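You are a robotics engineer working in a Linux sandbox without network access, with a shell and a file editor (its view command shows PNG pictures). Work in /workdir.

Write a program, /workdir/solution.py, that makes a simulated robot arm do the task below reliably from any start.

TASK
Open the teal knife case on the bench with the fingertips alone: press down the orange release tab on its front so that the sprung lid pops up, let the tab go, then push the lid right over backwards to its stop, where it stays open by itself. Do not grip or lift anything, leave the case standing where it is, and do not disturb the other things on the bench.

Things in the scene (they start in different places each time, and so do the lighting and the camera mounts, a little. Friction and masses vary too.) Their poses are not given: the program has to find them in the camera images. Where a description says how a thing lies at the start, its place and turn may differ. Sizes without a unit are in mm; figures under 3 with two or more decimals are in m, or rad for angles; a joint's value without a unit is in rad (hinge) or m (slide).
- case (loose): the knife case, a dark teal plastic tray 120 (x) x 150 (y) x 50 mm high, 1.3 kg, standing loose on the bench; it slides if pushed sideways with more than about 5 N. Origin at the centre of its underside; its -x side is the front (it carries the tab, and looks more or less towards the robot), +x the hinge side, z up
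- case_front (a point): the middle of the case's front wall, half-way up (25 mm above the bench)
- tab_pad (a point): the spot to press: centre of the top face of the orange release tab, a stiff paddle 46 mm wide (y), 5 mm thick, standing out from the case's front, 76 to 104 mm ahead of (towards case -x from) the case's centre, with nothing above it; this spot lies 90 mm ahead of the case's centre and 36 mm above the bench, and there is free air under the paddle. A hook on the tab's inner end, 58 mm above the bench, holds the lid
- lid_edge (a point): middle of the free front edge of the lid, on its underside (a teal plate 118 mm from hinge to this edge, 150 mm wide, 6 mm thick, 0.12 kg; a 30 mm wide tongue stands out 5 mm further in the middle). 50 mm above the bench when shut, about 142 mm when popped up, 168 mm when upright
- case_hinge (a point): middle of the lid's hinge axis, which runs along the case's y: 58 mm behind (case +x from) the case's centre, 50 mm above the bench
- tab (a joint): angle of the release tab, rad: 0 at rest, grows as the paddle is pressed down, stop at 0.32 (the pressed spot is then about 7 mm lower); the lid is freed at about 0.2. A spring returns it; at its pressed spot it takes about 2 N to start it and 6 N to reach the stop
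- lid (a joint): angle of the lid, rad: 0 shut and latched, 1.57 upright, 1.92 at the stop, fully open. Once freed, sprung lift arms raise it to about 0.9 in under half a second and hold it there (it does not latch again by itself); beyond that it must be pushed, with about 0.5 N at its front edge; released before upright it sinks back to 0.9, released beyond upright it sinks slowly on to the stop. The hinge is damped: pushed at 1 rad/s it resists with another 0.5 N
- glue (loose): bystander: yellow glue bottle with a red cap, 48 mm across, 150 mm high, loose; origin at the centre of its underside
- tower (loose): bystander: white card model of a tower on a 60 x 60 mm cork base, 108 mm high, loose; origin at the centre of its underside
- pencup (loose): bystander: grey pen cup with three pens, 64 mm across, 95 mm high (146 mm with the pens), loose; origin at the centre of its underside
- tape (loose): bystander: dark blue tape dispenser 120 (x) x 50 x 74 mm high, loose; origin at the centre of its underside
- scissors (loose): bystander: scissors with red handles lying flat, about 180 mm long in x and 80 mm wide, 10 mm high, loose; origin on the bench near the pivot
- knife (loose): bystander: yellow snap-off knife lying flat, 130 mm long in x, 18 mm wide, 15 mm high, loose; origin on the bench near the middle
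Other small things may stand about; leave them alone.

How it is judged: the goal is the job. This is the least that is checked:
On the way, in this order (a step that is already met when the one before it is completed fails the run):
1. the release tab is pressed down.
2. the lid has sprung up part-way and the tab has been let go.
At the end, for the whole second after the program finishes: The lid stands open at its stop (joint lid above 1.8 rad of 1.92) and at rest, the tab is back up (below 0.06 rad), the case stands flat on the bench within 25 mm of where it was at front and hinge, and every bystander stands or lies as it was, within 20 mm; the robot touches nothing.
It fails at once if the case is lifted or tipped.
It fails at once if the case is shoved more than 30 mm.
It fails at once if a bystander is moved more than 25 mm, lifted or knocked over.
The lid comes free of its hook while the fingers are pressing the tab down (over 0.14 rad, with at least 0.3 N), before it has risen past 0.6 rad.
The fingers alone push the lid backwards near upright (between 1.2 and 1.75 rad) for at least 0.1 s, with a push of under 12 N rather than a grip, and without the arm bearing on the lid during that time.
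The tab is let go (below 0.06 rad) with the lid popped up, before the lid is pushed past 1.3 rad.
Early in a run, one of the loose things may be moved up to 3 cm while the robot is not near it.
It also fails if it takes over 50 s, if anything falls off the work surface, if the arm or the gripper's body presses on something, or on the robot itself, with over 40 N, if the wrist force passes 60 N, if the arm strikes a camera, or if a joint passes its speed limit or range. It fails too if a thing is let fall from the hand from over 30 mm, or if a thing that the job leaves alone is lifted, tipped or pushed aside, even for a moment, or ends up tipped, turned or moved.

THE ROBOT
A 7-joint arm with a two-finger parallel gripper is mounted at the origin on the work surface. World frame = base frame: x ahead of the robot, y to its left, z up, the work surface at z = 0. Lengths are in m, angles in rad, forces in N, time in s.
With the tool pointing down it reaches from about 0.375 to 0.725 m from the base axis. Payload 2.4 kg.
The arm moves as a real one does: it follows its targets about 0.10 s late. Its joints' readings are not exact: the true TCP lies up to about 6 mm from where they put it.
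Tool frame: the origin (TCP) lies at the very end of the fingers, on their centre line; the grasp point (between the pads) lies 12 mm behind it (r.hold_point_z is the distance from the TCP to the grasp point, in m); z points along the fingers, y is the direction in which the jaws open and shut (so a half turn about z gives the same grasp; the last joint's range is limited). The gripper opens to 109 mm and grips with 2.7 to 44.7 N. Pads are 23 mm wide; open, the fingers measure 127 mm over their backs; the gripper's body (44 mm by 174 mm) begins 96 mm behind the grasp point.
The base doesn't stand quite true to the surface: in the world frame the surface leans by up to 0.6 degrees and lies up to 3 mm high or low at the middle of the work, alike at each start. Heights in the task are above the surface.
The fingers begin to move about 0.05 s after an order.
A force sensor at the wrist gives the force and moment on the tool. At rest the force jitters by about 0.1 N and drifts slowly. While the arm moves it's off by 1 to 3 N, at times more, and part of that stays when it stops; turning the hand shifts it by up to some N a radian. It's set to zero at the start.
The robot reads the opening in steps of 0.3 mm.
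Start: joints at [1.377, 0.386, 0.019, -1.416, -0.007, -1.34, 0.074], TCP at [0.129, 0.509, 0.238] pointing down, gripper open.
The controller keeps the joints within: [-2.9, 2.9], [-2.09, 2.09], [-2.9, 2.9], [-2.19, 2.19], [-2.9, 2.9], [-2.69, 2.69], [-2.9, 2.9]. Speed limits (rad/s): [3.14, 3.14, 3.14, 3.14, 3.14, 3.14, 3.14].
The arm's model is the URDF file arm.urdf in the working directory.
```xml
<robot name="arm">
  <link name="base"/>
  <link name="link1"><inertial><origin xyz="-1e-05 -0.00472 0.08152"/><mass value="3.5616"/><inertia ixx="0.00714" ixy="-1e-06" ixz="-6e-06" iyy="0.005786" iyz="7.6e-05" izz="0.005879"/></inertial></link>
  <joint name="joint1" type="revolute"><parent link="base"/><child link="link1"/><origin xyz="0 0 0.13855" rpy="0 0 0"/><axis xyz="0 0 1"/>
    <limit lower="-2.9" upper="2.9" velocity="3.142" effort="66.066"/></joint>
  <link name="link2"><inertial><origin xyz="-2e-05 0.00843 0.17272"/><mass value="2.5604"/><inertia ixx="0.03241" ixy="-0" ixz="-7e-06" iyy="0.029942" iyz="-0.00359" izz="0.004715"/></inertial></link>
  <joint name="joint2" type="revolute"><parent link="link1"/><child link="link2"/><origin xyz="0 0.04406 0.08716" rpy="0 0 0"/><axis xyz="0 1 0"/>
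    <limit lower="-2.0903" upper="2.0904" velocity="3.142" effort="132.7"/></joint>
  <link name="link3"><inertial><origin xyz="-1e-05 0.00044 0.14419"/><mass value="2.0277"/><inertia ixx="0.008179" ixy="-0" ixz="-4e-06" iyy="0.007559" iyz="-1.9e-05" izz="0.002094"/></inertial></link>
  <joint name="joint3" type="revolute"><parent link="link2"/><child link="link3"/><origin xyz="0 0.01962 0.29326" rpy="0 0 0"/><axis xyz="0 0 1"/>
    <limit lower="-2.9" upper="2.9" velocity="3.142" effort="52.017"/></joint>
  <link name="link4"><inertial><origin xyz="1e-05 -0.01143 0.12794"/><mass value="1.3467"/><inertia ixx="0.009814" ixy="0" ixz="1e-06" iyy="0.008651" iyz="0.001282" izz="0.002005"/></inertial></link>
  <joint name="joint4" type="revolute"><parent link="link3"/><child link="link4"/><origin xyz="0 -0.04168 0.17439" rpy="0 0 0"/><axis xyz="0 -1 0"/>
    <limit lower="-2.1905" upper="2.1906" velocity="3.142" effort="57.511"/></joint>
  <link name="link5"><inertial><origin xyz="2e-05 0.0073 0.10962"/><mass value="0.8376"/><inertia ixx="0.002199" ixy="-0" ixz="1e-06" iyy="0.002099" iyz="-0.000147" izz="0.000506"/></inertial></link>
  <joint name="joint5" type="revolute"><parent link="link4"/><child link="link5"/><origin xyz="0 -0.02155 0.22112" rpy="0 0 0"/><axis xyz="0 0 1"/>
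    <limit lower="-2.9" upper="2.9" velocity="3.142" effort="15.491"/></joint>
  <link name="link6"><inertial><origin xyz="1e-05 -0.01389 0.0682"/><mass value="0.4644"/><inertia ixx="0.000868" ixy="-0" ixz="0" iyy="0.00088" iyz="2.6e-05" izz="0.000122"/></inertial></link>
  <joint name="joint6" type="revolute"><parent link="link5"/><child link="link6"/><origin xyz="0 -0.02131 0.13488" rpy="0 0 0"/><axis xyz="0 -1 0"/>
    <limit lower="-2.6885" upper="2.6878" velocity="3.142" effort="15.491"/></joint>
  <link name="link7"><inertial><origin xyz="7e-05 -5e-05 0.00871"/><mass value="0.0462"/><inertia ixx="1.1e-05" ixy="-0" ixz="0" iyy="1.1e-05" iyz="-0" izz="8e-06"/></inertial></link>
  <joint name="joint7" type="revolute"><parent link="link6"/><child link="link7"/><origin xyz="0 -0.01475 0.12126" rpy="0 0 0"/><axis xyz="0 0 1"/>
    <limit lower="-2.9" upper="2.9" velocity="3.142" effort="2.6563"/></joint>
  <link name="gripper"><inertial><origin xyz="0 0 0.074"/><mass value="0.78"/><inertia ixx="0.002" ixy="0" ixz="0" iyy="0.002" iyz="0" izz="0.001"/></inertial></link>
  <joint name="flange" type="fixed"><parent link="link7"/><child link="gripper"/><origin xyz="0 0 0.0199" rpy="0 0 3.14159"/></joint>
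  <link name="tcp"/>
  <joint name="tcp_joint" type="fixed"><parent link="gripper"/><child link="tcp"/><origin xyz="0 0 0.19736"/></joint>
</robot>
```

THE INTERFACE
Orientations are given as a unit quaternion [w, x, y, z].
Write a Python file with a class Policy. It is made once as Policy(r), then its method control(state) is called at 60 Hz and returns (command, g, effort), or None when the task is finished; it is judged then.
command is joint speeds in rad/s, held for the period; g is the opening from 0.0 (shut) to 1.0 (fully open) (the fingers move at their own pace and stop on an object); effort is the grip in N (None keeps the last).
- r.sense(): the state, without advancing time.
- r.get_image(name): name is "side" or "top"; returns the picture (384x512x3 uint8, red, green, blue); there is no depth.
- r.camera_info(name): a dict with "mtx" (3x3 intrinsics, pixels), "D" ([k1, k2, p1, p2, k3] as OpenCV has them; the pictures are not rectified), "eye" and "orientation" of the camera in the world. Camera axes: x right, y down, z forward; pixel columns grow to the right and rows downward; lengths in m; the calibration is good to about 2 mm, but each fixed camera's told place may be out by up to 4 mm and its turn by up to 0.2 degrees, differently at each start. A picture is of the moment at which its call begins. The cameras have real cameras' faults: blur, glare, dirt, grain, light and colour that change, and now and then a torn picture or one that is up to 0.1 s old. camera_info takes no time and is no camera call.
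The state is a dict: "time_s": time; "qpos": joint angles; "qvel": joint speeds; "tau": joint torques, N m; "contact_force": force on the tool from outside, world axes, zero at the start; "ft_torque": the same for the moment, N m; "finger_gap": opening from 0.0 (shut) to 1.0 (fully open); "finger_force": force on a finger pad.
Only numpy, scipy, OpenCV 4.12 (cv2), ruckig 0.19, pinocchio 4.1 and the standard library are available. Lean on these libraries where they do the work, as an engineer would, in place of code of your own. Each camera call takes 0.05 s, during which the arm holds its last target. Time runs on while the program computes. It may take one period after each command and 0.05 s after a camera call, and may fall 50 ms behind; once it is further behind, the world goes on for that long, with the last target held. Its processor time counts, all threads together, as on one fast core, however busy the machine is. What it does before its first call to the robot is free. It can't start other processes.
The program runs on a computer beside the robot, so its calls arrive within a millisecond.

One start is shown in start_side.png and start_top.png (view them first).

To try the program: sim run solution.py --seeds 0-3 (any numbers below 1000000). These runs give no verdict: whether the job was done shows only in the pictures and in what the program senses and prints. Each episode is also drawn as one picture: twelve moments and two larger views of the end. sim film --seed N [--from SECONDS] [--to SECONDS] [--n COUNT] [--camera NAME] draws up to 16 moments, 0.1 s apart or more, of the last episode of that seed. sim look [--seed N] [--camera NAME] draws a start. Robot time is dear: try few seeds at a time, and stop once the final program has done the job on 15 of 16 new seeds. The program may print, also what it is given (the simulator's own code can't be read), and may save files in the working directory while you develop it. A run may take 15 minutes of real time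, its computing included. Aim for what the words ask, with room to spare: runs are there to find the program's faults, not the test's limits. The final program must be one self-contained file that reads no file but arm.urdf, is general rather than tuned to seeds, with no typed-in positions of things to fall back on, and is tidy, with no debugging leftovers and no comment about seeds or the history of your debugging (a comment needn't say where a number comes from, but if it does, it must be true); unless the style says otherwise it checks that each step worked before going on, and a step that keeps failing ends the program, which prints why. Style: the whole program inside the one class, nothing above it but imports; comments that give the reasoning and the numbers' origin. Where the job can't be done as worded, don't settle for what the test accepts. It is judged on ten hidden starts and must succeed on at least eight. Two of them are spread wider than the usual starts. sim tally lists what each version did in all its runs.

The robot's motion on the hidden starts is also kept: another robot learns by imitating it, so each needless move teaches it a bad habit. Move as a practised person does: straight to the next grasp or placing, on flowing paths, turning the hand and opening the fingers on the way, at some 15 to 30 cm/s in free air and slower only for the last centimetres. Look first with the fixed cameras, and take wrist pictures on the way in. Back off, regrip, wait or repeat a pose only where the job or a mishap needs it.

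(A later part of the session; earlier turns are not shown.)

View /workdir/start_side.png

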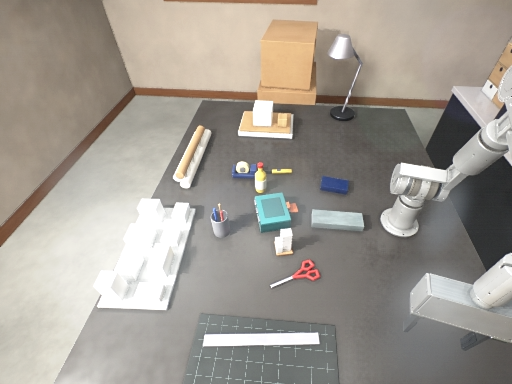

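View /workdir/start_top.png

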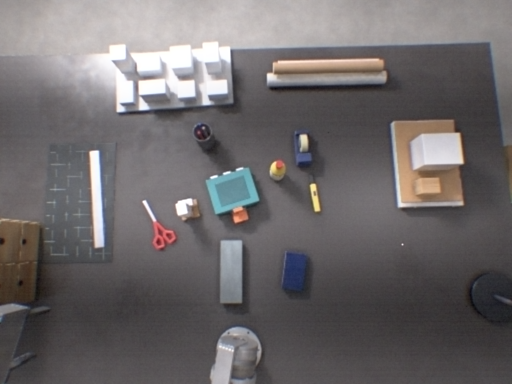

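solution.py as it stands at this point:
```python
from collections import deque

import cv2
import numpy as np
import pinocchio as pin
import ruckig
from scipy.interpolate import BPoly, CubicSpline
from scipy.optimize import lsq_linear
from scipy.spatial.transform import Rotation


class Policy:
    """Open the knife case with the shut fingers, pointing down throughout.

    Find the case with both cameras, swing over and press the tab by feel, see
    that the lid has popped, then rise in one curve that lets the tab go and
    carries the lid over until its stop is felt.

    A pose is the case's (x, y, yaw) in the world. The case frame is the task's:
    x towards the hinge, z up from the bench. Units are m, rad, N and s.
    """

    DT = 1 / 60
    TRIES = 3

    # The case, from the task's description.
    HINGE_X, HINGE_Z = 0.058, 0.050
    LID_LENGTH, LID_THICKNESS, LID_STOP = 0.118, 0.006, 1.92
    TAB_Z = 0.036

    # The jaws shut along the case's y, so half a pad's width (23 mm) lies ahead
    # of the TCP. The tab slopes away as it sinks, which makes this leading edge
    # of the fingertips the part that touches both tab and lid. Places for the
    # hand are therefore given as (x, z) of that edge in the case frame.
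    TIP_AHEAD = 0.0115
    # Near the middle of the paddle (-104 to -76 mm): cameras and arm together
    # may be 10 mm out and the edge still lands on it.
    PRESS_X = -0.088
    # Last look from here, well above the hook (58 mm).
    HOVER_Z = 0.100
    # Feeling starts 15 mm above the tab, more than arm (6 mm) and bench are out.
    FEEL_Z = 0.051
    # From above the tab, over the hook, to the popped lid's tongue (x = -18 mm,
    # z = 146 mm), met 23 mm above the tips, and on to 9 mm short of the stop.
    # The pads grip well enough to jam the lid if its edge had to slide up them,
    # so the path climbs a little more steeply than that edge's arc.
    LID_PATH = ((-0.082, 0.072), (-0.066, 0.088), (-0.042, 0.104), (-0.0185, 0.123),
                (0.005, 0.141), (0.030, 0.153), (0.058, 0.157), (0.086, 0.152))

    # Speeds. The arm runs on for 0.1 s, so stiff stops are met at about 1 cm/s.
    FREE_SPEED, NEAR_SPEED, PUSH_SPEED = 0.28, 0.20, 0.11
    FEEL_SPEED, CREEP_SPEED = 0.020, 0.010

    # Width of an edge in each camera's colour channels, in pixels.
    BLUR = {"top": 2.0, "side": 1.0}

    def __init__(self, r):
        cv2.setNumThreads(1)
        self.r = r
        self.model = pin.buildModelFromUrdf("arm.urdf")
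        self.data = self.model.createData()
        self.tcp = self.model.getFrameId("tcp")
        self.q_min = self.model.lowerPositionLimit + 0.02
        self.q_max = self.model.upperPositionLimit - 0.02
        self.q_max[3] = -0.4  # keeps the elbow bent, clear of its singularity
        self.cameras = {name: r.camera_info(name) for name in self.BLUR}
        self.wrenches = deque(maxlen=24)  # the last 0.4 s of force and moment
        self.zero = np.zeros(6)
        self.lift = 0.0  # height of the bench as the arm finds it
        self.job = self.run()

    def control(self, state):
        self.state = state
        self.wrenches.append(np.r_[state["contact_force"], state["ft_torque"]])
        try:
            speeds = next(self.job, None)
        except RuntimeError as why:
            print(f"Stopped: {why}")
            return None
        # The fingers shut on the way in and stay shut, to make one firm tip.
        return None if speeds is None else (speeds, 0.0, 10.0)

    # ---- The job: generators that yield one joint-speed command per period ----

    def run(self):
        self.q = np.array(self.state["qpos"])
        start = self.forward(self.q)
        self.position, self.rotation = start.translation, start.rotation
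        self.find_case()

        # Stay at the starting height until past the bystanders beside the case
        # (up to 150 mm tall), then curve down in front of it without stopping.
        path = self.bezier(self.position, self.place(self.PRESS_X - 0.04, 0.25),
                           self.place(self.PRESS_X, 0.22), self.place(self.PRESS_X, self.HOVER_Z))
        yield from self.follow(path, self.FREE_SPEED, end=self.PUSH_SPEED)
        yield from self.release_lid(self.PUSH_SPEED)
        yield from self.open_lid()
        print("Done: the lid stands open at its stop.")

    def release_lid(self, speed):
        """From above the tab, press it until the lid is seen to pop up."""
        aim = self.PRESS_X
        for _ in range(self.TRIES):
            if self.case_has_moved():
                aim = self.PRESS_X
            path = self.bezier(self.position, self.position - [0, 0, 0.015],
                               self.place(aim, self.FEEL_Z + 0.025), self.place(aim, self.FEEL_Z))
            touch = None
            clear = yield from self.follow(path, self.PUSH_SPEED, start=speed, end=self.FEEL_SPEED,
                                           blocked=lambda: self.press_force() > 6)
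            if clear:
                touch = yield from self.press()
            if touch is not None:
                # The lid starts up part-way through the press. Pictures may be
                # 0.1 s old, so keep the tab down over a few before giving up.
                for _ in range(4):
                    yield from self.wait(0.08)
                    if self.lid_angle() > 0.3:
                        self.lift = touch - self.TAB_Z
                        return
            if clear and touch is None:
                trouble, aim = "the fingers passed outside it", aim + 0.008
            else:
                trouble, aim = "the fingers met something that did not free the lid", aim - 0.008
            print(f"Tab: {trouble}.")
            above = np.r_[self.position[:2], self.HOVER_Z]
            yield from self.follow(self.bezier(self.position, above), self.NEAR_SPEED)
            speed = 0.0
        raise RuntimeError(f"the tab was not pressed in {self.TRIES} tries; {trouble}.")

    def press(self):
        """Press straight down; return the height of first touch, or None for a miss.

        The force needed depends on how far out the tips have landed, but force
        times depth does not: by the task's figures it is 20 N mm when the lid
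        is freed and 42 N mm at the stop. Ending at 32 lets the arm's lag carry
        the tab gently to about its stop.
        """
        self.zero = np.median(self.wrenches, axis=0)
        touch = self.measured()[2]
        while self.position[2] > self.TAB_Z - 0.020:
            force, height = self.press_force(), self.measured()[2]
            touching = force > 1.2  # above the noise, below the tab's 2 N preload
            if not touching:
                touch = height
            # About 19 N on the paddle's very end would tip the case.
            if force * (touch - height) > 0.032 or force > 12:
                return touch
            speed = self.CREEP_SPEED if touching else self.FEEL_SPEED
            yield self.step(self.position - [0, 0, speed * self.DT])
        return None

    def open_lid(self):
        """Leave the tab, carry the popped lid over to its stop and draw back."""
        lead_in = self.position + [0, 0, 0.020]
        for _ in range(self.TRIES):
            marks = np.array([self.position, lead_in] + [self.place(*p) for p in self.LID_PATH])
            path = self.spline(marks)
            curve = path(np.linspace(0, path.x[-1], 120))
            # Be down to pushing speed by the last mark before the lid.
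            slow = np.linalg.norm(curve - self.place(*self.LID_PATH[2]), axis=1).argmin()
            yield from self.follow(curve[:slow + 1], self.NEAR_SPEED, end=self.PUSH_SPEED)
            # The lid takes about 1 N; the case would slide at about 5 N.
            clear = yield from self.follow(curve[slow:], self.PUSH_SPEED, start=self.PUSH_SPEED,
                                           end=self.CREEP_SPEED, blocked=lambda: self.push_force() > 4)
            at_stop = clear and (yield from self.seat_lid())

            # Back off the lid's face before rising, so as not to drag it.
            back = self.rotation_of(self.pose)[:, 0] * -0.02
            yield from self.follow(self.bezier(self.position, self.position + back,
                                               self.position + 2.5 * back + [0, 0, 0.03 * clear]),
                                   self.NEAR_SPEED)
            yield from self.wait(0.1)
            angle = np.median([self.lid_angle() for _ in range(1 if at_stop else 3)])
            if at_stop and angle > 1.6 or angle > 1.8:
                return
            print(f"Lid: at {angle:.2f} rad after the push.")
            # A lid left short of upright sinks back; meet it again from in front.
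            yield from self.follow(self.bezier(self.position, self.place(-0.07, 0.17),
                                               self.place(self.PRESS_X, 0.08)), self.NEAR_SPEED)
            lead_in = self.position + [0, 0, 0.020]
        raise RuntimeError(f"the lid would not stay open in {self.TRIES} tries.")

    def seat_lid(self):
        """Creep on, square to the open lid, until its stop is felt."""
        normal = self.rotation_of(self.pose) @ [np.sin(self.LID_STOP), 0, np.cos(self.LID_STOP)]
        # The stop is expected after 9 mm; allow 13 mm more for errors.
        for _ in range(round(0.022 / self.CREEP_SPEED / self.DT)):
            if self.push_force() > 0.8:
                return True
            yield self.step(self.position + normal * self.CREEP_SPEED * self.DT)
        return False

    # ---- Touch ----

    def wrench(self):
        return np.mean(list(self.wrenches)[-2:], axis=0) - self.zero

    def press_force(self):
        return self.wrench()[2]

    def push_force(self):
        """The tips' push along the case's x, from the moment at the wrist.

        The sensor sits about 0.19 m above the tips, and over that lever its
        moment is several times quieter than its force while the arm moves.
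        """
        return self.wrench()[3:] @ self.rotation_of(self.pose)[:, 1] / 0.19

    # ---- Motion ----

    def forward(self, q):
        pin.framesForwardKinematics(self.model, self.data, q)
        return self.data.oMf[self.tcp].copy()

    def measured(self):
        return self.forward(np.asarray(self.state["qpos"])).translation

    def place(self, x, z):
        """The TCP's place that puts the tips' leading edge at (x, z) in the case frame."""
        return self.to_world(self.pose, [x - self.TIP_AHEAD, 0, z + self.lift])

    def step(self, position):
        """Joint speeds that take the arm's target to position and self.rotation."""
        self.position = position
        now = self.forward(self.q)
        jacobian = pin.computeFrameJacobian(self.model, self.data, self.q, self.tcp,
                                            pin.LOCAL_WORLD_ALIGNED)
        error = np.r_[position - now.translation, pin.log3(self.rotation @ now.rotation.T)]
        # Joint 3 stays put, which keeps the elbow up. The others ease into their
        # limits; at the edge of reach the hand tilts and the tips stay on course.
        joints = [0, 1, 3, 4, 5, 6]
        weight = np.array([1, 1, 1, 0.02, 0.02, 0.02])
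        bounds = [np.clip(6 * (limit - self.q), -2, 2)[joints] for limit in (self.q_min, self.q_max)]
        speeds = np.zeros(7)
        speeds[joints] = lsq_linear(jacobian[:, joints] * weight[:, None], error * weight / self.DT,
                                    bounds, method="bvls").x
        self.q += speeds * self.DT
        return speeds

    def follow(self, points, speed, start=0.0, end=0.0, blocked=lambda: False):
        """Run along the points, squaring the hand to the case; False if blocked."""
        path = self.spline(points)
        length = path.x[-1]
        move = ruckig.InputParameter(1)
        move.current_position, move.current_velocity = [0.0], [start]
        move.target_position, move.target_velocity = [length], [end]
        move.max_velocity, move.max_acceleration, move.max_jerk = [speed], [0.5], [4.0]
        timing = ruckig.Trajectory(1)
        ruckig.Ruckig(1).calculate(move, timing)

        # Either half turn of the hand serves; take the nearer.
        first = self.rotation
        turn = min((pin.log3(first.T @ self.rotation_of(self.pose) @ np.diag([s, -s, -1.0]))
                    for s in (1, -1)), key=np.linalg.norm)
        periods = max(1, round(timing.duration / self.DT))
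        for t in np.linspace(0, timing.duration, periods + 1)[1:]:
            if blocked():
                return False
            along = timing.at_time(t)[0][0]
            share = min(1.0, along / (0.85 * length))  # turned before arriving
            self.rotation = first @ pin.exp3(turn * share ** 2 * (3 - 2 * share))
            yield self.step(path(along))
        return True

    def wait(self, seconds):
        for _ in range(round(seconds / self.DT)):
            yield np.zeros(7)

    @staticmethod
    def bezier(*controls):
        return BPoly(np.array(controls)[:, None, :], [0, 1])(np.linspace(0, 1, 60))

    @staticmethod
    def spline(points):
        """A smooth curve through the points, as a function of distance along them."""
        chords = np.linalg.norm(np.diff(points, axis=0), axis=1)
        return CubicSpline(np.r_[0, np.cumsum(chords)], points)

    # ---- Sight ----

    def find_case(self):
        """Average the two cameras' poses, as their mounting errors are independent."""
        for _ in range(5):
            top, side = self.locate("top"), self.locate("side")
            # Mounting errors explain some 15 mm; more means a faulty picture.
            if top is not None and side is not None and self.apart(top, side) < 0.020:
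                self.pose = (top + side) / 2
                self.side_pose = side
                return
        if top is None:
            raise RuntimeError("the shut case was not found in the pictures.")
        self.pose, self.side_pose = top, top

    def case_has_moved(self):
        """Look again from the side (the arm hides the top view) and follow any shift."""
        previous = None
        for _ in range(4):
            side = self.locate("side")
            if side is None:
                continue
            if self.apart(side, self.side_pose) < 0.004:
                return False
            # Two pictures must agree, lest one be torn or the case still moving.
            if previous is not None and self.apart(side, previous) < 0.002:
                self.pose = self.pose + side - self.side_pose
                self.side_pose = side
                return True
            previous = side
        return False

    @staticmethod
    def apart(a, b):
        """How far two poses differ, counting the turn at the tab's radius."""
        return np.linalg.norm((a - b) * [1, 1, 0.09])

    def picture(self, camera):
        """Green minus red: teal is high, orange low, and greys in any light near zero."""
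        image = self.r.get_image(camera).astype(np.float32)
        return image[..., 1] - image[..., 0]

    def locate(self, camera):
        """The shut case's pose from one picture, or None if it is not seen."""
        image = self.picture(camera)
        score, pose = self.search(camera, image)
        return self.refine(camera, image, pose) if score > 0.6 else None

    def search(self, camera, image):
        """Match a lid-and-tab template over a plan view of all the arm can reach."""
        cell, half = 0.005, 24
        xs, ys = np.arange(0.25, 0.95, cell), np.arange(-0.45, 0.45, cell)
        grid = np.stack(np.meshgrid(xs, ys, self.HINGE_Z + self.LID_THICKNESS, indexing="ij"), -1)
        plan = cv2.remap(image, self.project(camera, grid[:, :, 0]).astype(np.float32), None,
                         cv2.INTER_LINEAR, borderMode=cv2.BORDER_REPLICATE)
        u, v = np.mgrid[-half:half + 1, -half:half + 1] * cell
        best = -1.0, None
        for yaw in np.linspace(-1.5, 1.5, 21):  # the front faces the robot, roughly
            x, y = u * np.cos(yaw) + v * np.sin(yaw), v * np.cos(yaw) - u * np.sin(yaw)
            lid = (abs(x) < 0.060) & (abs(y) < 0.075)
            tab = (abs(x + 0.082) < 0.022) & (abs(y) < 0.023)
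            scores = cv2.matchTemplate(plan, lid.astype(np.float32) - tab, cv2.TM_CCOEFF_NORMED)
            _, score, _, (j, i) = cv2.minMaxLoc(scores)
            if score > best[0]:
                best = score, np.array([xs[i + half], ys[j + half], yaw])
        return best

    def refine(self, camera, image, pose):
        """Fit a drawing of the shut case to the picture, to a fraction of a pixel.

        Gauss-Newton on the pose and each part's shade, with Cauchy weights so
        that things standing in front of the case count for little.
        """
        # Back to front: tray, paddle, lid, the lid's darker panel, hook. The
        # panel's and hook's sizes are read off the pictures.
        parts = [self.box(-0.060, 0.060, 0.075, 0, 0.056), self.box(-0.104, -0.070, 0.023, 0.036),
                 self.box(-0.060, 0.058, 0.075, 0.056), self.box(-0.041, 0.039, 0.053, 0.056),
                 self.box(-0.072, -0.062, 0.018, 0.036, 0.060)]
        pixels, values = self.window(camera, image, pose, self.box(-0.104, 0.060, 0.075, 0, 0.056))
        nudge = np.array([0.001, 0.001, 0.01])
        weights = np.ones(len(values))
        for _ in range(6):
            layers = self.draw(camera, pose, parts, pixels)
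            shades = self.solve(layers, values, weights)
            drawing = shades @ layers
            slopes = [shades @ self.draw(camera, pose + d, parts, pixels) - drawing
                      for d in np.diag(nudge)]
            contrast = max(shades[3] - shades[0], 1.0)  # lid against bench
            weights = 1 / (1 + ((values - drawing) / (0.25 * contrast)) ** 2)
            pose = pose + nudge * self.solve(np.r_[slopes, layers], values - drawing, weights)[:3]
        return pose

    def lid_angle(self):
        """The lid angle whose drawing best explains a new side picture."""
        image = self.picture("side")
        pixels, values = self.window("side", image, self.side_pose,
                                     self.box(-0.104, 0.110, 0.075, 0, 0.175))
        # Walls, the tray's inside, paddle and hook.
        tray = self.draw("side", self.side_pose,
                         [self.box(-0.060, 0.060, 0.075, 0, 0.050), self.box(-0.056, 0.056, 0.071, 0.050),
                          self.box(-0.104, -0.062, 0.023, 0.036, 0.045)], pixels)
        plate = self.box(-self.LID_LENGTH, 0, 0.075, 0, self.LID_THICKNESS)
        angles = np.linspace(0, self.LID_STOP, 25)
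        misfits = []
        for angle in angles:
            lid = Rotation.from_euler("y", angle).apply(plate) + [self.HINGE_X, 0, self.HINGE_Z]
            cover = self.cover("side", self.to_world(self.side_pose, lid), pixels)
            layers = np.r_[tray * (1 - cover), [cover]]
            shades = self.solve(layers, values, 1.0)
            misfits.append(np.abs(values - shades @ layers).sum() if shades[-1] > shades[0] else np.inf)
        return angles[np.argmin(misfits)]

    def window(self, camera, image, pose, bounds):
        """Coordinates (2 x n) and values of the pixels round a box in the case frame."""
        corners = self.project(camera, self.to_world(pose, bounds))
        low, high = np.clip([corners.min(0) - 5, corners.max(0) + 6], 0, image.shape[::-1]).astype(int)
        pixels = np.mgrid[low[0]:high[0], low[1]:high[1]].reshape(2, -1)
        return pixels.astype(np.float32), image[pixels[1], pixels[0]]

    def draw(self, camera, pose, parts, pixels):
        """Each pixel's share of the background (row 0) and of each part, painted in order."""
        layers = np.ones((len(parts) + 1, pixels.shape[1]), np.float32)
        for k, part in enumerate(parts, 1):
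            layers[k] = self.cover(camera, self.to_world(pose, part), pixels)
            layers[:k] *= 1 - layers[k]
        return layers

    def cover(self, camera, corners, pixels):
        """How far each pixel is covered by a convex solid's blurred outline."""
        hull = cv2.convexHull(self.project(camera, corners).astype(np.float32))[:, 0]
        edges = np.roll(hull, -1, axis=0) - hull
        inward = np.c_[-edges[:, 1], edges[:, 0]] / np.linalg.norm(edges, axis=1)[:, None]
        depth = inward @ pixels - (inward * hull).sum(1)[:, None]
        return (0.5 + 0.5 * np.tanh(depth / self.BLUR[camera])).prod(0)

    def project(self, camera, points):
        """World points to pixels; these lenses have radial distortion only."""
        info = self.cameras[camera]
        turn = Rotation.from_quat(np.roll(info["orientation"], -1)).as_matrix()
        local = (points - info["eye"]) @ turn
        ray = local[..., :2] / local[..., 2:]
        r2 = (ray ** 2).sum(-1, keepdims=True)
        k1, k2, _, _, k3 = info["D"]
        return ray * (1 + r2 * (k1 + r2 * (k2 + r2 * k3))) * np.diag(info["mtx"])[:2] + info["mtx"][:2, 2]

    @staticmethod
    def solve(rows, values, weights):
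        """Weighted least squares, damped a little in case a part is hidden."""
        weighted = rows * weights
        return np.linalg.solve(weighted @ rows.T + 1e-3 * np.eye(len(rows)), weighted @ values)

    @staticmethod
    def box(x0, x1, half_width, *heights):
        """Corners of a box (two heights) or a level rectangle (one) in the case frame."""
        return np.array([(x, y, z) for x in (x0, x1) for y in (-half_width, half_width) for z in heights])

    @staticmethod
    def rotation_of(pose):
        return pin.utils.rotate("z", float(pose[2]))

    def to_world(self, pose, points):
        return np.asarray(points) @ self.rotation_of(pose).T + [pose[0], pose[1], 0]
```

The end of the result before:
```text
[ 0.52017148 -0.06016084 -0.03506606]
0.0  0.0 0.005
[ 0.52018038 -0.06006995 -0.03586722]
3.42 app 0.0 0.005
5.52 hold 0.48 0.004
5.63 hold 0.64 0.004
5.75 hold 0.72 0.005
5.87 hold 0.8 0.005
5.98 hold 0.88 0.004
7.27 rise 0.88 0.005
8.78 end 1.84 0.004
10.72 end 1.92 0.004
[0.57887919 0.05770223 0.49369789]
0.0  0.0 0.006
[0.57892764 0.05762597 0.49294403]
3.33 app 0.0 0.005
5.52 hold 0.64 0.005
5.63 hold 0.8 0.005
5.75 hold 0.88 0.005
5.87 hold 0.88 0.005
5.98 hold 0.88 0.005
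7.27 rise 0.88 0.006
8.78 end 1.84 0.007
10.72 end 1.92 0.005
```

```bash
cd /workdir; sed -i 's/self.press_force() > 6)/self.press_force() > 8)/; s/above = np.r_\[self.position\[:2\], self.HOVER_Z\]/above = np.r_[self.position[:2], self.HOVER_Z + 0.01]/' solution.py; cat solution.py dbg.py > dev.py; sim run dev.py --seeds 10-14
```

```text
seed 10: ran (10.93 s)
  peaks (forces smoothed over 0.04 s; joint_speed as a share of its limit): {'wrist_N': 6.47, 'joint_speed': 0.56}
  printed:
    0.00 top [ 0.4984 -0.1346 -0.4691] cpu 0.030
    0.00 side [ 0.4976 -0.1293 -0.465 ] cpu 0.021
    3.22 side [ 0.4978 -0.1293 -0.4643] cpu 0.022
    5.08 lid 0.56 cpu 0.005
    9.53 lid 1.92 cpu 0.008
    Done: the lid stands open at its stop.
    r0.35516 lift 5.3 depth 7.1 Fpress 6.5 push 0.7 seat 1.20s peak 3.9 at [ 96.8  -2.3 149.1] q4 [-2.04 -1.32]
seed 11: ran (10.9 s)
  peaks (forces smoothed over 0.04 s; joint_speed as a share of its limit): {'wrist_N': 7.73, 'joint_speed': 0.25}
  printed:
    0.00 top [ 0.5656 -0.0705 -0.1294] cpu 0.027
    0.00 side [ 0.5742 -0.0741 -0.1296] cpu 0.026
    3.23 side [ 0.5742 -0.0741 -0.1293] cpu 0.020
    5.10 lid 0.56 cpu 0.007
    9.50 lid 1.92 cpu 0.007
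    Done: the lid stands open at its stop.
    r0.32656 lift 5.4 depth 6.9 Fpress 7.3 push 0.9 seat 1.15s peak 3.5 at [ 96.1  -2.3 149.3] q4 [-1.88 -1.07]
seed 12: ran (10.92 s)
  peaks (forces smoothed over 0.04 s; joint_speed as a share of its limit): {'wrist_N': 7.02, 'joint_speed': 0.28}
  printed:
    0.00 top [ 0.5668 -0.139   0.4423] cpu 0.029
    0.00 side [ 0.5684 -0.1425  0.4508] cpu 0.022
    3.63 side [ 0.5684 -0.1426  0.4514] cpu 0.022
    5.37 lid 0.40 cpu 0.006
    9.52 lid 1.92 cpu 0.006
    Done: the lid stands open at its stop.
    r0.33912 lift 6.1 depth 5.7 Fpress 7.3 push 0.7 seat 0.88s peak 3.2 at [ 91.7  -2.1 150.3] q4 [-1.92 -1.11]
seed 13: ran (10.45 s)
  peaks (forces smoothed over 0.04 s; joint_speed as a share of its limit): {'wrist_N': 6.27, 'joint_speed': 0.23}
  printed:
    0.00 top [0.5705 0.0672 0.1659] cpu 0.027
    0.00 side [0.5652 0.0649 0.1816] cpu 0.024
    2.93 side [0.5652 0.065  0.1805] cpu 0.021
    4.75 lid 0.48 cpu 0.009
    9.05 lid 1.92 cpu 0.004
    Done: the lid stands open at its stop.
    r0.35282 lift 5.0 depth 6.3 Fpress 6.5 push 1.0 seat 1.05s peak 4.0 at [ 94.8  -2.2 149.5] q4 [-1.88 -1.09]
seed 14: ran (11.03 s)
  peaks (forces smoothed over 0.04 s; joint_speed as a share of its limit): {'wrist_N': 7.34, 'joint_speed': 0.23}
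  printed:
    0.00 top [ 0.6356 -0.0954 -0.0967] cpu 0.021
    0.00 side [ 0.6388 -0.1012 -0.1037] cpu 0.022
    3.45 side [ 0.6389 -0.1013 -0.103 ] cpu 0.021
    5.23 lid 0.40 cpu 0.007
    9.63 lid 1.92 cpu 0.005
    Done: the lid stands open at its stop.
    r0.34994 lift 5.8 depth 6.3 Fpress 7.8 push 1.0 seat 1.15s peak 4.7 at [ 95.4  -2.1 149.3] q4 [-1.8  -0.69]
seed 10 drawn, picture: /workdir/pics/film_23_10.png
seed 11 drawn, picture: /workdir/pics/film_23_11.png
seed 12 drawn, picture: /workdir/pics/film_23_12.png
seed 13 drawn, picture: /workdir/pics/film_23_13.png
seed 14 drawn, picture: /workdir/pics/film_23_14.png
5 run
```

```bash
cd /workdir; cat > an2.py <<'E'
import pickle,sys,numpy as np
np.set_printoptions(precision=1,suppress=True,linewidth=200)
k,t0,t1,n=sys.argv[1],*map(float,sys.argv[2:])
d=pickle.load(open(f'data/{k}.pkl','rb'));p=d['pose'];c,s=np.cos(p[2]),np.sin(p[2]);R=np.array([[c,s,0],[-s,c,0],[0,0,1]]);L=d['log']
for i,l in enumerate(L):
    if t0<l[0]<t1 and i%n==0 and i: print('%.2f'%l[0],l[1][-14:],R@(l[2]-[p[0],p[1],0])*1e3,R@(l[3]-[p[0],p[1],0])*1e3,'v%.0f'%(np.linalg.norm(l[3]-L[i-1][3])/(l[0]-L[i-1][0])*1e3),'Fz %.1f push %.2f'%(l[4],l[5]),np.array2string((l[7]-L[i-1][7])*60,precision=2))
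E
python3 an2.py r0.34994 6 9.7 3; python3 an2.py r0.35516 1 5.3 4
```

View /workdir/pics/film_23_10.png

```text
6.05 pen_lid/follow [-55.8   0.  108.2] [-66.7  -2.6 101.8] v153 Fz 1.5 push -0.38 [ 0.    0.12  0.    0.42 -0.   -0.3  -0.  ]
6.10 pen_lid/follow [-51.3  -0.  111.4] [-61.2  -2.6 105.7] v127 Fz 0.2 push -0.09 [ 0.    0.11  0.    0.41 -0.   -0.3  -0.  ]
6.15 pen_lid/follow [-46.9   0.  114.8] [-56.3  -2.6 109. ] v114 Fz -0.5 push -0.03 [ 0.    0.11  0.    0.41 -0.   -0.3  -0.  ]
6.20 pen_lid/follow [-42.6   0.  118.2] [-51.8  -2.7 112.3] v111 Fz -0.5 push -0.05 [ 0.    0.11  0.    0.41 -0.   -0.31 -0.  ]
6.25 pen_lid/follow [-38.4   0.  121.7] [-47.4  -2.7 115.6] v109 Fz -0.6 push -0.02 [ 0.    0.11  0.    0.42 -0.   -0.31 -0.  ]
6.30 pen_lid/follow [-34.1   0.  125.3] [-43.1  -2.7 119.1] v111 Fz -0.6 push -0.05 [ 0.    0.11  0.    0.42 -0.   -0.31 -0.  ]
6.35 pen_lid/follow [-29.9  -0.  128.9] [-38.8  -2.7 122.6] v111 Fz -0.1 push -0.06 [ 0.    0.11  0.    0.43 -0.   -0.31 -0.  ]
6.40 pen_lid/follow [-25.7   0.  132.4] [-34.6  -2.7 126.2] v112 Fz -0.1 push -0.02 [ 0.    0.12  0.    0.44 -0.   -0.32 -0.  ]
6.45 pen_lid/follow [-21.4  -0.  135.9] [-30.4  -2.7 129.7] v111 Fz 0.8 push 0.02 [ 0.    0.13  0.    0.45 -0.   -0.32 -0.  ]
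6.50 pen_lid/follow [-17.1  -0.  139.3] [-27.4  -2.7 133.2] v80 Fz 0.4 push 0.12 [ 0.    0.14  0.    0.46 -0.   -0.32 -0.  ]
6.55 pen_lid/follow [-12.7  -0.  142.6] [-23.6  -2.7 136.5] v112 Fz -0.0 push 0.60 [ 0.    0.15  0.    0.47 -0.   -0.32 -0.  ]
6.60 pen_lid/follow [ -8.1   0.  145.8] [-19.3  -2.7 139.9] v110 Fz 0.3 push 0.48 [ 0.    0.16  0.    0.48 -0.   -0.32 -0.  ]
6.65 pen_lid/follow [ -3.5   0.  148.7] [-14.8  -2.6 143.3] v111 Fz -0.5 push 0.48 [ 0.    0.17  0.    0.49 -0.   -0.32 -0.  ]
6.70 pen_lid/follow [  1.3  -0.  151.5] [-10.3  -2.6 146.4] v110 Fz 0.5 push 0.45 [ 0.    0.19  0.    0.5  -0.   -0.32 -0.  ]
6.75 pen_lid/follow [  6.2   0.  154. ] [ -5.6  -2.6 149.4] v110 Fz -0.3 push 0.47 [ 0.    0.2   0.    0.52 -0.   -0.32 -0.  ]
6.80 pen_lid/follow [ 11.3  -0.  156.2] [ -0.8  -2.6 152.2] v110 Fz -2.0 push 0.45 [ 0.    0.21  0.    0.53 -0.   -0.31 -0.  ]
6.85 pen_lid/follow [ 16.4   0.  158.2] [  4.1  -2.6 154.7] v110 Fz -1.9 push 0.47 [ 0.    0.23  0.    0.54 -0.   -0.31 -0.  ]
6.90 pen_lid/follow [ 21.7   0.  159.8] [  9.1  -2.5 157. ] v110 Fz -1.4 push 0.42 [ 0.    0.24  0.    0.55 -0.   -0.31 -0.  ]
6.95 pen_lid/follow [ 27.1   0.  161. ] [ 14.3  -2.5 159. ] v110 Fz -0.9 push 0.43 [ 0.    0.26  0.    0.56 -0.   -0.3  -0.  ]
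7.00 pen_lid/follow [ 32.5   0.  162. ] [ 19.6  -2.4 160.7] v110 Fz -0.1 push 0.37 [ 0.    0.27  0.    0.57 -0.   -0.3  -0.  ]
7.05 pen_lid/follow [ 38.    0.  162.6] [ 24.9  -2.4 162. ] v111 Fz -0.6 push 0.43 [ 0.    0.28  0.    0.57 -0.   -0.29 -0.  ]
7.10 pen_lid/follow [ 43.5   0.  162.8] [ 30.4  -2.4 163. ] v109 Fz -0.1 push 0.40 [ 0.01  0.29  0.    0.58 -0.   -0.29 -0.  ]
7.15 pen_lid/follow [ 49.    0.  162.8] [ 35.9  -2.3 163.6] v110 Fz -0.1 push 0.36 [ 0.01  0.3   0.    0.58 -0.   -0.28 -0.  ]
7.20 pen_lid/follow [ 54.5  -0.  162.3] [ 41.4  -2.4 163.9] v110 Fz 0.0 push 0.39 [ 0.01  0.31  0.    0.58 -0.   -0.27 -0.  ]
7.25 pen_lid/follow [ 59.9   0.  161.6] [ 47.   -2.4 164. ] v112 Fz 0.2 push 0.29 [ 0.01  0.31  0.    0.57 -0.   -0.26 -0.  ]
7.30 pen_lid/follow [ 64.9   0.  160.6] [ 52.5  -2.4 163.8] v111 Fz 1.5 push 0.37 [ 0.    0.28  0.    0.51 -0.   -0.22 -0.  ]
7.35 pen_lid/follow [ 68.9   0.  159.6] [ 57.9  -2.4 163.1] v106 Fz 1.7 push 0.24 [ 0.    0.22  0.    0.39 -0.   -0.17 -0.  ]
7.40 pen_lid/follow [ 71.7   0.  158.8] [ 62.8  -2.3 162. ] v95 Fz 1.0 push 0.09 [ 0.    0.15  0.    0.26 -0.   -0.11 -0.  ]
7.45 pen_lid/follow [ 73.3   0.  158.2] [ 67.   -2.2 160.9] v84 Fz 0.6 push -0.01 [ 0.    0.08  0.    0.14 -0.   -0.06 -0.  ]
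7.50 pen_lid/follow [ 74.2   0.  158. ] [ 70.9  -2.2 159.9] v77 Fz 1.3 push -0.20 [ 0.    0.04  0.    0.07 -0.   -0.03 -0.  ]
7.55 n_lid/seat_lid [ 74.7   0.  157.8] [ 72.6  -2.2 159.3] v27 Fz 0.3 push -0.03 [ 0.    0.03  0.    0.05 -0.   -0.02 -0.  ]
7.60 n_lid/seat_lid [ 75.1   0.  157.6] [ 73.7  -2.2 159.1] v19 Fz -0.1 push -0.03 [ 0.    0.03  0.    0.05 -0.   -0.02 -0.  ]
7.65 n_lid/seat_lid [ 75.6   0.  157.4] [ 74.5  -2.2 159.1] v15 Fz 0.2 push 0.03 [ 0.    0.03  0.    0.05 -0.   -0.02 -0.  ]
7.70 n_lid/seat_lid [ 76.1   0.  157.3] [ 75.1  -2.1 159.1] v11 Fz 0.2 push -0.06 [ 0.    0.03  0.    0.05 -0.   -0.02 -0.  ]
7.75 n_lid/seat_lid [ 76.5   0.  157.1] [ 75.7  -2.1 159. ] v11 Fz 0.1 push -0.07 [ 0.    0.03  0.    0.05 -0.   -0.02 -0.  ]
7.80 n_lid/seat_lid [ 77.    0.  156.9] [ 76.2  -2.1 158.9] v11 Fz 0.4 push -0.01 [ 0.    0.03  0.    0.05 -0.   -0.02 -0.  ]
7.85 n_lid/seat_lid [ 77.5   0.  156.7] [ 76.7  -2.1 158.7] v11 Fz 0.3 push 0.02 [ 0.    0.03  0.    0.05 -0.   -0.02 -0.  ]
7.90 n_lid/seat_lid [ 77.9   0.  156.6] [ 77.2  -2.1 158.5] v10 Fz 0.5 push 0.03 [ 0.    0.03  0.    0.05 -0.   -0.02 -0.  ]
7.95 n_lid/seat_lid [ 78.4   0.  156.4] [ 77.7  -2.  158.3] v11 Fz 0.3 push -0.01 [ 0.    0.03  0.    0.05 -0.   -0.02 -0.  ]
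8.00 n_lid/seat_lid [ 78.9   0.  156.2] [ 78.2  -2.  158. ] v11 Fz 0.4 push 0.04 [ 0.    0.03  0.    0.05 -0.   -0.02 -0.  ]
8.05 n_lid/seat_lid [ 79.4   0.  156.1] [ 78.6  -2.1 157.9] v10 Fz 0.4 push 0.02 [ 0.    0.03  0.    0.05 -0.   -0.02 -0.  ]
8.10 n_lid/seat_lid [ 79.8   0.  155.9] [ 79.1  -2.1 157.7] v10 Fz 0.3 push -0.04 [ 0.    0.03  0.    0.05 -0.   -0.02 -0.  ]
8.15 n_lid/seat_lid [ 80.3   0.  155.7] [ 79.6  -2.  157.5] v11 Fz 0.3 push 0.03 [ 0.    0.03  0.    0.05 -0.   -0.02 -0.  ]
8.20 n_lid/seat_lid [ 80.8   0.  155.6] [ 80.1  -2.1 157.3] v11 Fz 0.2 push -0.00 [ 0.    0.03  0.    0.05 -0.   -0.02 -0.  ]
8.25 n_lid/seat_lid [ 81.2   0.  155.4] [ 80.5  -2.1 157.1] v11 Fz 0.2 push -0.03 [ 0.    0.03  0.    0.05 -0.   -0.02 -0.  ]
8.30 n_lid/seat_lid [ 81.7   0.  155.2] [ 81.   -2.1 156.9] v10 Fz 0.6 push -0.02 [ 0.    0.03  0.    0.05 -0.   -0.02 -0.  ]
8.35 n_lid/seat_lid [ 82.2   0.  155. ] [ 81.5  -2.1 156.8] v10 Fz 0.6 push -0.04 [ 0.    0.03  0.    0.05 -0.   -0.02 -0.  ]
8.40 n_lid/seat_lid [ 82.6   0.  154.9] [ 81.9  -2.1 156.6] v9 Fz 0.5 push 0.01 [ 0.    0.03  0.    0.05 -0.   -0.02 -0.  ]
8.45 n_lid/seat_lid [ 83.1   0.  154.7] [ 82.4  -2.1 156.4] v9 Fz 0.5 push 0.02 [ 0.    0.03  0.    0.06 -0.   -0.02 -0.  ]
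8.50 n_lid/seat_lid [ 83.6   0.  154.5] [ 82.9  -2.1 156.3] v11 Fz 0.6 push -0.08 [ 0.    0.03  0.    0.06 -0.   -0.02 -0.  ]
8.55 n_lid/seat_lid [ 84.1   0.  154.4] [ 83.4  -2.1 156.1] v11 Fz 0.2 push 0.03 [ 0.    0.03  0.    0.06 -0.   -0.02 -0.  ]
8.60 n_lid/seat_lid [ 84.5   0.  154.2] [ 83.2  -2.1 156. ] v7 Fz 0.2 push 0.01 [ 0.    0.03  0.    0.06 -0.   -0.02 -0.  ]
8.65 n_lid/seat_lid [ 85.   0. 154.] [ 83.1  -2.1 155.7] v6 Fz 0.2 push 0.19 [ 0.    0.03  0.    0.06 -0.   -0.02 -0.  ]
8.70 pen_lid/follow [ 85.3   0.  153.9] [ 83.4  -2.1 155.6] v4 Fz 1.3 push 1.26 [-0. -0.  0. -0.  0.  0.  0.]
8.75 pen_lid/follow [ 85.1   0.  153.9] [ 83.5  -2.1 155.5] v3 Fz 2.3 push 2.84 [-0.   -0.02  0.   -0.05  0.    0.02  0.  ]
8.80 pen_lid/follow [ 84.3   0.  153.9] [ 83.6  -2.1 155.5] v1 Fz 3.1 push 3.82 [-0.   -0.08  0.   -0.16  0.    0.08  0.  ]
8.85 pen_lid/follow [ 82.3   0.  154.1] [ 83.6  -2.1 155.5] v3 Fz 3.0 push 4.39 [-0.   -0.15  0.   -0.3   0.    0.15  0.  ]
8.90 pen_lid/follow [ 79.2   0.  154.5] [ 83.9  -2.1 155.1] v8 Fz 7.7 push 3.94 [-0.   -0.23  0.   -0.43  0.    0.2   0.  ]
8.95 pen_lid/follow [ 75.    0.  155.7] [ 83.3  -2.2 155.1] v10 Fz 4.7 push 1.84 [-0.   -0.29  0.   -0.52  0.    0.22  0.  ]
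9.00 pen_lid/follow [ 69.7   0.  157.7] [ 82.1  -2.  154.1] v33 Fz -0.1 push -0.23 [-0.01 -0.35  0.   -0.57  0.    0.22  0.  ]
9.05 pen_lid/follow [ 63.9   0.  160.8] [ 77.5  -1.8 154. ] v104 Fz -0.9 push 0.04 [-0.01 -0.37  0.   -0.55  0.01  0.18  0.  ]
9.10 pen_lid/follow [ 57.9   0.  164.5] [ 72.6  -1.8 155.7] v112 Fz -1.4 push -0.18 [-0.   -0.37  0.   -0.5   0.01  0.13  0.  ]
9.15 pen_lid/follow [ 52.2   0.  168.7] [ 67.1  -1.7 158.8] v131 Fz -1.0 push -0.12 [-0.   -0.34  0.   -0.43  0.    0.09  0.  ]
9.20 pen_lid/follow [ 47.1   0.  172.9] [ 61.4  -1.6 162.7] v140 Fz 0.2 push -0.00 [-0.   -0.29  0.   -0.34  0.    0.05  0.  ]
9.25 pen_lid/follow [ 42.9   0.  176.6] [ 55.7  -1.6 167.1] v144 Fz 0.1 push -0.00 [-0.   -0.23  0.   -0.26  0.    0.02  0.  ]
9.30 pen_lid/follow [ 39.7   0.  179.6] [ 49.9  -1.4 171.4] v146 Fz 0.6 push 0.05 [-0.   -0.17  0.   -0.18  0.    0.01  0.  ]
9.35 pen_lid/follow [ 37.4   0.  181.8] [ 45.6  -1.3 175.3] v103 Fz -0.1 push 0.04 [-0.   -0.12  0.   -0.12  0.    0.    0.  ]
9.40 pen_lid/follow [ 36.    0.  183.2] [ 42.1  -1.2 178.6] v90 Fz -0.6 push 0.09 [-0.   -0.06  0.   -0.06  0.   -0.    0.  ]
9.45 pen_lid/follow [ 35.4   0.  183.8] [ 39.5  -1.  181.3] v67 Fz 0.2 push 0.17 [-0.   -0.02  0.   -0.02  0.   -0.    0.  ]
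9.50 pen_lid/follow [ 35.3   0.  183.9] [ 37.8  -1.  183. ] v41 Fz 0.7 push 0.10 [-0. -0.  0. -0.  0. -0.  0.]
9.55 open_lid/wait [ 35.3   0.  183.9] [ 36.9  -1.1 184. ] v21 Fz 0.5 push 0.10 [0. 0. 0. 0. 0. 0. 0.]
9.60 open_lid/wait [ 35.3   0.  183.9] [ 36.4  -1.3 184.3] v10 Fz 0.4 push 0.02 [0. 0. 0. 0. 0. 0. 0.]
1.03 follow [-489.4  296.1  239.7] [-510.3  315.6  241.2] v281 Fz -1.9 push 0.05 [-0.51 -0.36  0.   -0.42  0.    0.06 -1.22]
1.10 follow [-475.   284.3  239.8] [-496.   303.7  241.4] v280 Fz -0.7 push -0.08 [-0.55 -0.34  0.   -0.39  0.    0.05 -1.3 ]
1.17 follow [-460.6  272.4  239.9] [-481.6  291.7  241.5] v280 Fz 1.8 push -0.00 [-0.58 -0.32  0.   -0.36  0.    0.04 -1.38]
1.23 follow [-446.2  260.5  239.9] [-467.2  279.8  241.6] v282 Fz -2.0 push -0.01 [-0.61 -0.3   0.   -0.33  0.    0.03 -1.44]
1.30 follow [-431.8  248.7  239.9] [-452.8  267.8  241.7] v280 Fz 0.6 push -0.05 [-0.65 -0.28  0.   -0.3   0.    0.02 -1.51]
1.37 follow [-417.4  236.9  239.9] [-438.4  255.9  241.7] v280 Fz 1.6 push -0.01 [-0.68 -0.25  0.   -0.27  0.    0.02 -1.56]
1.43 follow [-402.9  225.1  239.7] [-424.   244.1  241.6] v282 Fz 1.4 push 0.01 [-0.71 -0.23  0.   -0.24  0.    0.01 -1.61]
1.50 follow [-388.5  213.3  239.5] [-409.5  232.2  241.5] v279 Fz -0.5 push 0.02 [-0.75 -0.2   0.   -0.21  0.    0.01 -1.65]
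1.57 follow [-374.   201.6  239.2] [-395.1  220.3  241.4] v279 Fz -1.3 push 0.01 [-0.78 -0.17  0.   -0.18  0.    0.01 -1.68]
1.63 follow [-359.4  189.9  238.9] [-380.6  208.5  241.1] v282 Fz -0.2 push 0.06 [-0.8  -0.14  0.   -0.15  0.    0.02 -1.71]
1.70 follow [-344.9  178.2  238.4] [-366.   196.6  240.8] v281 Fz 1.1 push 0.10 [-0.83 -0.1   0.   -0.12 -0.    0.02 -1.72]
1.77 follow [-330.4  166.5  237.8] [-351.2  184.7  240.4] v286 Fz 1.0 push 0.06 [-0.85 -0.06  0.   -0.09 -0.    0.03 -1.72]
1.83 follow [-315.8  154.9  237.1] [-336.2  172.5  239.9] v293 Fz -0.7 push 0.10 [-0.86 -0.03  0.   -0.06 -0.    0.04 -1.71]
1.90 follow [-301.2  143.4  236.3] [-321.2  160.1  239.3] v286 Fz -1.2 push 0.02 [-0.87  0.01  0.   -0.03 -0.    0.04 -1.69]
1.97 follow [-286.5  131.9  235.3] [-306.6  148.   238.5] v280 Fz -0.2 push 0.01 [-0.87  0.05  0.    0.   -0.    0.05 -1.65]
2.03 follow [-271.9  120.4  234. ] [-292.1  136.5  237.8] v280 Fz -1.9 push 0.07 [-0.86  0.09  0.    0.03 -0.    0.06 -1.6 ]
2.10 follow [-257.2  109.   232.6] [-277.8  124.8  237.1] v274 Fz -1.1 push 0.02 [-0.85  0.13  0.    0.06 -0.    0.08 -1.54]
2.17 follow [-242.4   97.7  230.9] [-263.9  112.9  235.3] v276 Fz 0.2 push 0.06 [-0.83  0.17  0.    0.08 -0.    0.09 -1.47]
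2.23 follow [-227.7   86.4  228.8] [-250.4  100.7  233.3] v275 Fz -0.3 push 0.06 [-0.81  0.2   0.    0.11 -0.    0.1  -1.38]
2.30 follow [-212.9   75.3  226.3] [-236.7   88.9  231.4] v273 Fz -0.7 push 0.16 [-0.78  0.24  0.    0.13 -0.01  0.12 -1.28]
2.37 follow [-198.2   64.3  223.3] [-222.1   77.9  229.2] v276 Fz -0.6 push 0.10 [-0.75  0.28  0.    0.14 -0.01  0.14 -1.17]
2.43 follow [-183.4   53.5  219.5] [-207.6   67.   226.5] v279 Fz 0.0 push 0.10 [-0.71  0.31  0.    0.15 -0.01  0.16 -1.05]
2.50 follow [-168.8   42.9  214.9] [-193.    56.1  223.2] v276 Fz 2.1 push 0.06 [-0.67  0.35  0.    0.15 -0.01  0.19 -0.92]
2.57 follow [-154.3   32.8  209. ] [-178.4   45.5  219.2] v276 Fz 2.7 push 0.03 [-0.62  0.38  0.    0.14 -0.01  0.24 -0.77]
2.63 follow [-140.3   23.2  201.4] [-164.    35.5  214. ] v276 Fz -0.5 push 0.05 [-0.55  0.42  0.    0.11 -0.01  0.31 -0.61]
2.70 follow [-127.1   14.7  191.3] [-149.3   26.2  207.4] v286 Fz -0.5 push 0.05 [-0.46  0.45  0.    0.03 -0.01  0.42 -0.46]
2.77 follow [-115.9    7.8  178.1] [-134.6   17.   198.8] v289 Fz -1.7 push -0.17 [-0.34  0.46  0.   -0.09 -0.01  0.55 -0.34]
2.83 follow [-107.9    3.4  162.6] [-122.1    7.8  187.6] v284 Fz -1.1 push -0.03 [-0.2   0.43  0.   -0.21 -0.01  0.63 -0.19]
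2.90 follow [-103.3    1.3  147.1] [-110.5    0.9  174.4] v279 Fz 0.3 push -0.45 [-0.09  0.36  0.   -0.26 -0.01  0.62 -0.08]
2.97 follow [-101.1    0.4  133.2] [-104.    -2.1  159.2] v245 Fz 0.5 push -0.16 [-0.04  0.3   0.   -0.25 -0.01  0.55 -0.03]
3.03 follow [-100.1    0.1  121.3] [-100.6   -3.1  144.4] v218 Fz -0.6 push -0.08 [-0.01  0.24  0.   -0.22 -0.01  0.47 -0.01]
3.10 follow [-99.6   0.  111.7] [-99.   -2.3 131.4] v183 Fz -1.1 push -0.04 [-0.    0.2   0.   -0.18 -0.01  0.38  0.  ]
3.17 follow [-99.5   0.  103.7] [-98.2  -2.3 120.4] v152 Fz -0.6 push -0.02 [ 0.    0.17  0.   -0.16 -0.01  0.33  0.01]
3.28 ase_lid/follow [-99.5   0.   96.3] [-97.8  -3.3 106.2] v111 Fz -0.4 push 0.05 [ 0.    0.17  0.   -0.15 -0.01  0.32  0.01]
3.35 ase_lid/follow [-99.5   0.   88.9] [-98.4  -3.2 101.9] v73 Fz -0.1 push 0.02 [ 0.    0.17  0.   -0.15 -0.01  0.32  0.01]
3.42 ase_lid/follow [-99.5   0.   81.6] [-97.9  -2.9  95.4] v107 Fz 0.1 push -0.01 [ 0.    0.18  0.   -0.14 -0.01  0.32  0.01]
3.48 ase_lid/follow [-99.5   0.   74.2] [-97.4  -2.7  87.8] v114 Fz -0.4 push 0.05 [ 0.    0.18  0.   -0.14 -0.01  0.32  0.01]
3.55 ase_lid/follow [-99.5   0.   66.8] [-97.1  -2.7  80.3] v112 Fz -0.9 push 0.03 [ 0.    0.18  0.   -0.13 -0.01  0.31  0.01]
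3.62 ase_lid/follow [-99.5   0.   60.2] [-97.   -2.8  72.9] v111 Fz -0.2 push 0.09 [ 0.    0.16  0.   -0.11 -0.01  0.27  0.01]
3.68 ase_lid/follow [-99.5   0.   55.3] [-97.1  -3.   65.9] v101 Fz 0.7 push 0.03 [ 0.    0.11  0.   -0.07 -0.01  0.17  0.01]
3.75 ase_lid/follow [-99.5  -0.   52.5] [-97.3  -3.   59.9] v81 Fz 0.8 push 0.13 [ 0.    0.06  0.   -0.04 -0.    0.09  0.  ]
3.82 ase_lid/follow [-99.5   0.   51. ] [-97.5  -2.8  55.7] v51 Fz 0.8 push 0.05 [ 0.    0.04  0.   -0.02 -0.    0.06  0.  ]
3.88 ease_lid/press [-99.5   0.   49.7] [-97.6  -2.5  53.3] v31 Fz 0.3 push 0.04 [ 0.    0.04  0.   -0.02 -0.    0.06  0.  ]
3.95 ease_lid/press [-99.5   0.   48.3] [-97.6  -2.2  51.7] v23 Fz 0.3 push 0.00 [ 0.    0.04  0.   -0.02 -0.    0.06  0.  ]
4.02 ease_lid/press [-99.5   0.   47. ] [-97.6  -1.9  50.3] v21 Fz -0.1 push 0.01 [ 0.    0.04  0.   -0.02 -0.    0.06  0.  ]
4.08 ease_lid/press [-99.5   0.   45.7] [-97.7  -1.7  48.9] v20 Fz -0.2 push 0.08 [ 0.    0.04  0.   -0.02 -0.    0.06  0.  ]
4.15 ease_lid/press [-99.5   0.   44.3] [-97.8  -1.6  47.5] v20 Fz -0.2 push -0.01 [ 0.    0.04  0.   -0.02 -0.    0.06  0.  ]
4.22 ease_lid/press [-99.5   0.   43. ] [-97.8  -1.5  46.1] v21 Fz 0.1 push -0.01 [ 0.    0.04  0.   -0.02 -0.    0.06  0.  ]
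4.28 ease_lid/press [-99.5   0.   41.7] [-97.9  -1.4  44.7] v21 Fz 0.2 push -0.00 [ 0.    0.04  0.   -0.02 -0.    0.06  0.  ]
4.35 ease_lid/press [-99.5   0.   40.3] [-97.9  -1.4  43.3] v20 Fz 0.0 push -0.04 [ 0.    0.04  0.   -0.02 -0.    0.06  0.  ]
4.42 ease_lid/press [-99.5   0.   39. ] [-97.9  -1.3  42. ] v20 Fz 0.2 push -0.04 [ 0.    0.04  0.   -0.02 -0.    0.06  0.  ]
4.48 ease_lid/press [-99.5   0.   38. ] [-98.   -1.4  40.8] v16 Fz 2.7 push 0.03 [ 0.    0.02  0.   -0.01 -0.    0.03  0.  ]
4.55 ease_lid/press [-99.5   0.   37.3] [-98.   -1.4  39.7] v14 Fz 3.1 push 0.08 [ 0.    0.02  0.   -0.01 -0.    0.03  0.  ]
4.62 ease_lid/press [-99.5   0.   36.7] [-98.1  -1.4  38.9] v11 Fz 3.3 push 0.07 [ 0.    0.02  0.   -0.01 -0.    0.03  0.  ]
4.68 ease_lid/press [-99.5   0.   36. ] [-98.1  -1.4  38.2] v10 Fz 3.5 push 0.11 [ 0.    0.02  0.   -0.01 -0.    0.03  0.  ]
4.75 ease_lid/press [-99.5   0.   35.3] [-98.   -1.4  37.5] v12 Fz 3.8 push 0.04 [ 0.    0.02  0.   -0.01 -0.    0.03  0.  ]
4.82 ease_lid/press [-99.5   0.   34.7] [-98.   -1.4  36.9] v10 Fz 4.5 push -0.04 [ 0.    0.02  0.   -0.01 -0.    0.03  0.  ]
4.88 ease_lid/press [-99.5   0.   34. ] [-97.9  -1.4  36.2] v11 Fz 4.7 push -0.04 [ 0.    0.02  0.   -0.01 -0.    0.03  0.  ]
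4.95 ease_lid/press [-99.5   0.   33.3] [-97.8  -1.4  35.5] v11 Fz 5.1 push -0.09 [ 0.    0.02  0.   -0.01 -0.    0.03  0.  ]
5.02 lease_lid/wait [-99.5   0.   33. ] [-97.7  -1.4  34.8] v10 Fz 5.5 push -0.12 [0. 0. 0. 0. 0. 0. 0.]
5.08 pen_lid/follow [-99.5   0.   33. ] [-97.7  -1.4  34.3] v5 Fz 5.5 push -0.15 [-0. -0.  0.  0.  0. -0. -0.]
5.20 pen_lid/follow [-99.5   0.   33.4] [-97.6  -1.4  34.2] v1 Fz 6.5 push -0.18 [-0.   -0.02  0.    0.01  0.   -0.03 -0.  ]
5.27 pen_lid/follow [-99.5  -0.   35.3] [-97.6  -1.4  34.2] v1 Fz 6.4 push -0.12 [ 0.   -0.08  0.    0.04  0.   -0.11 -0.  ]
```

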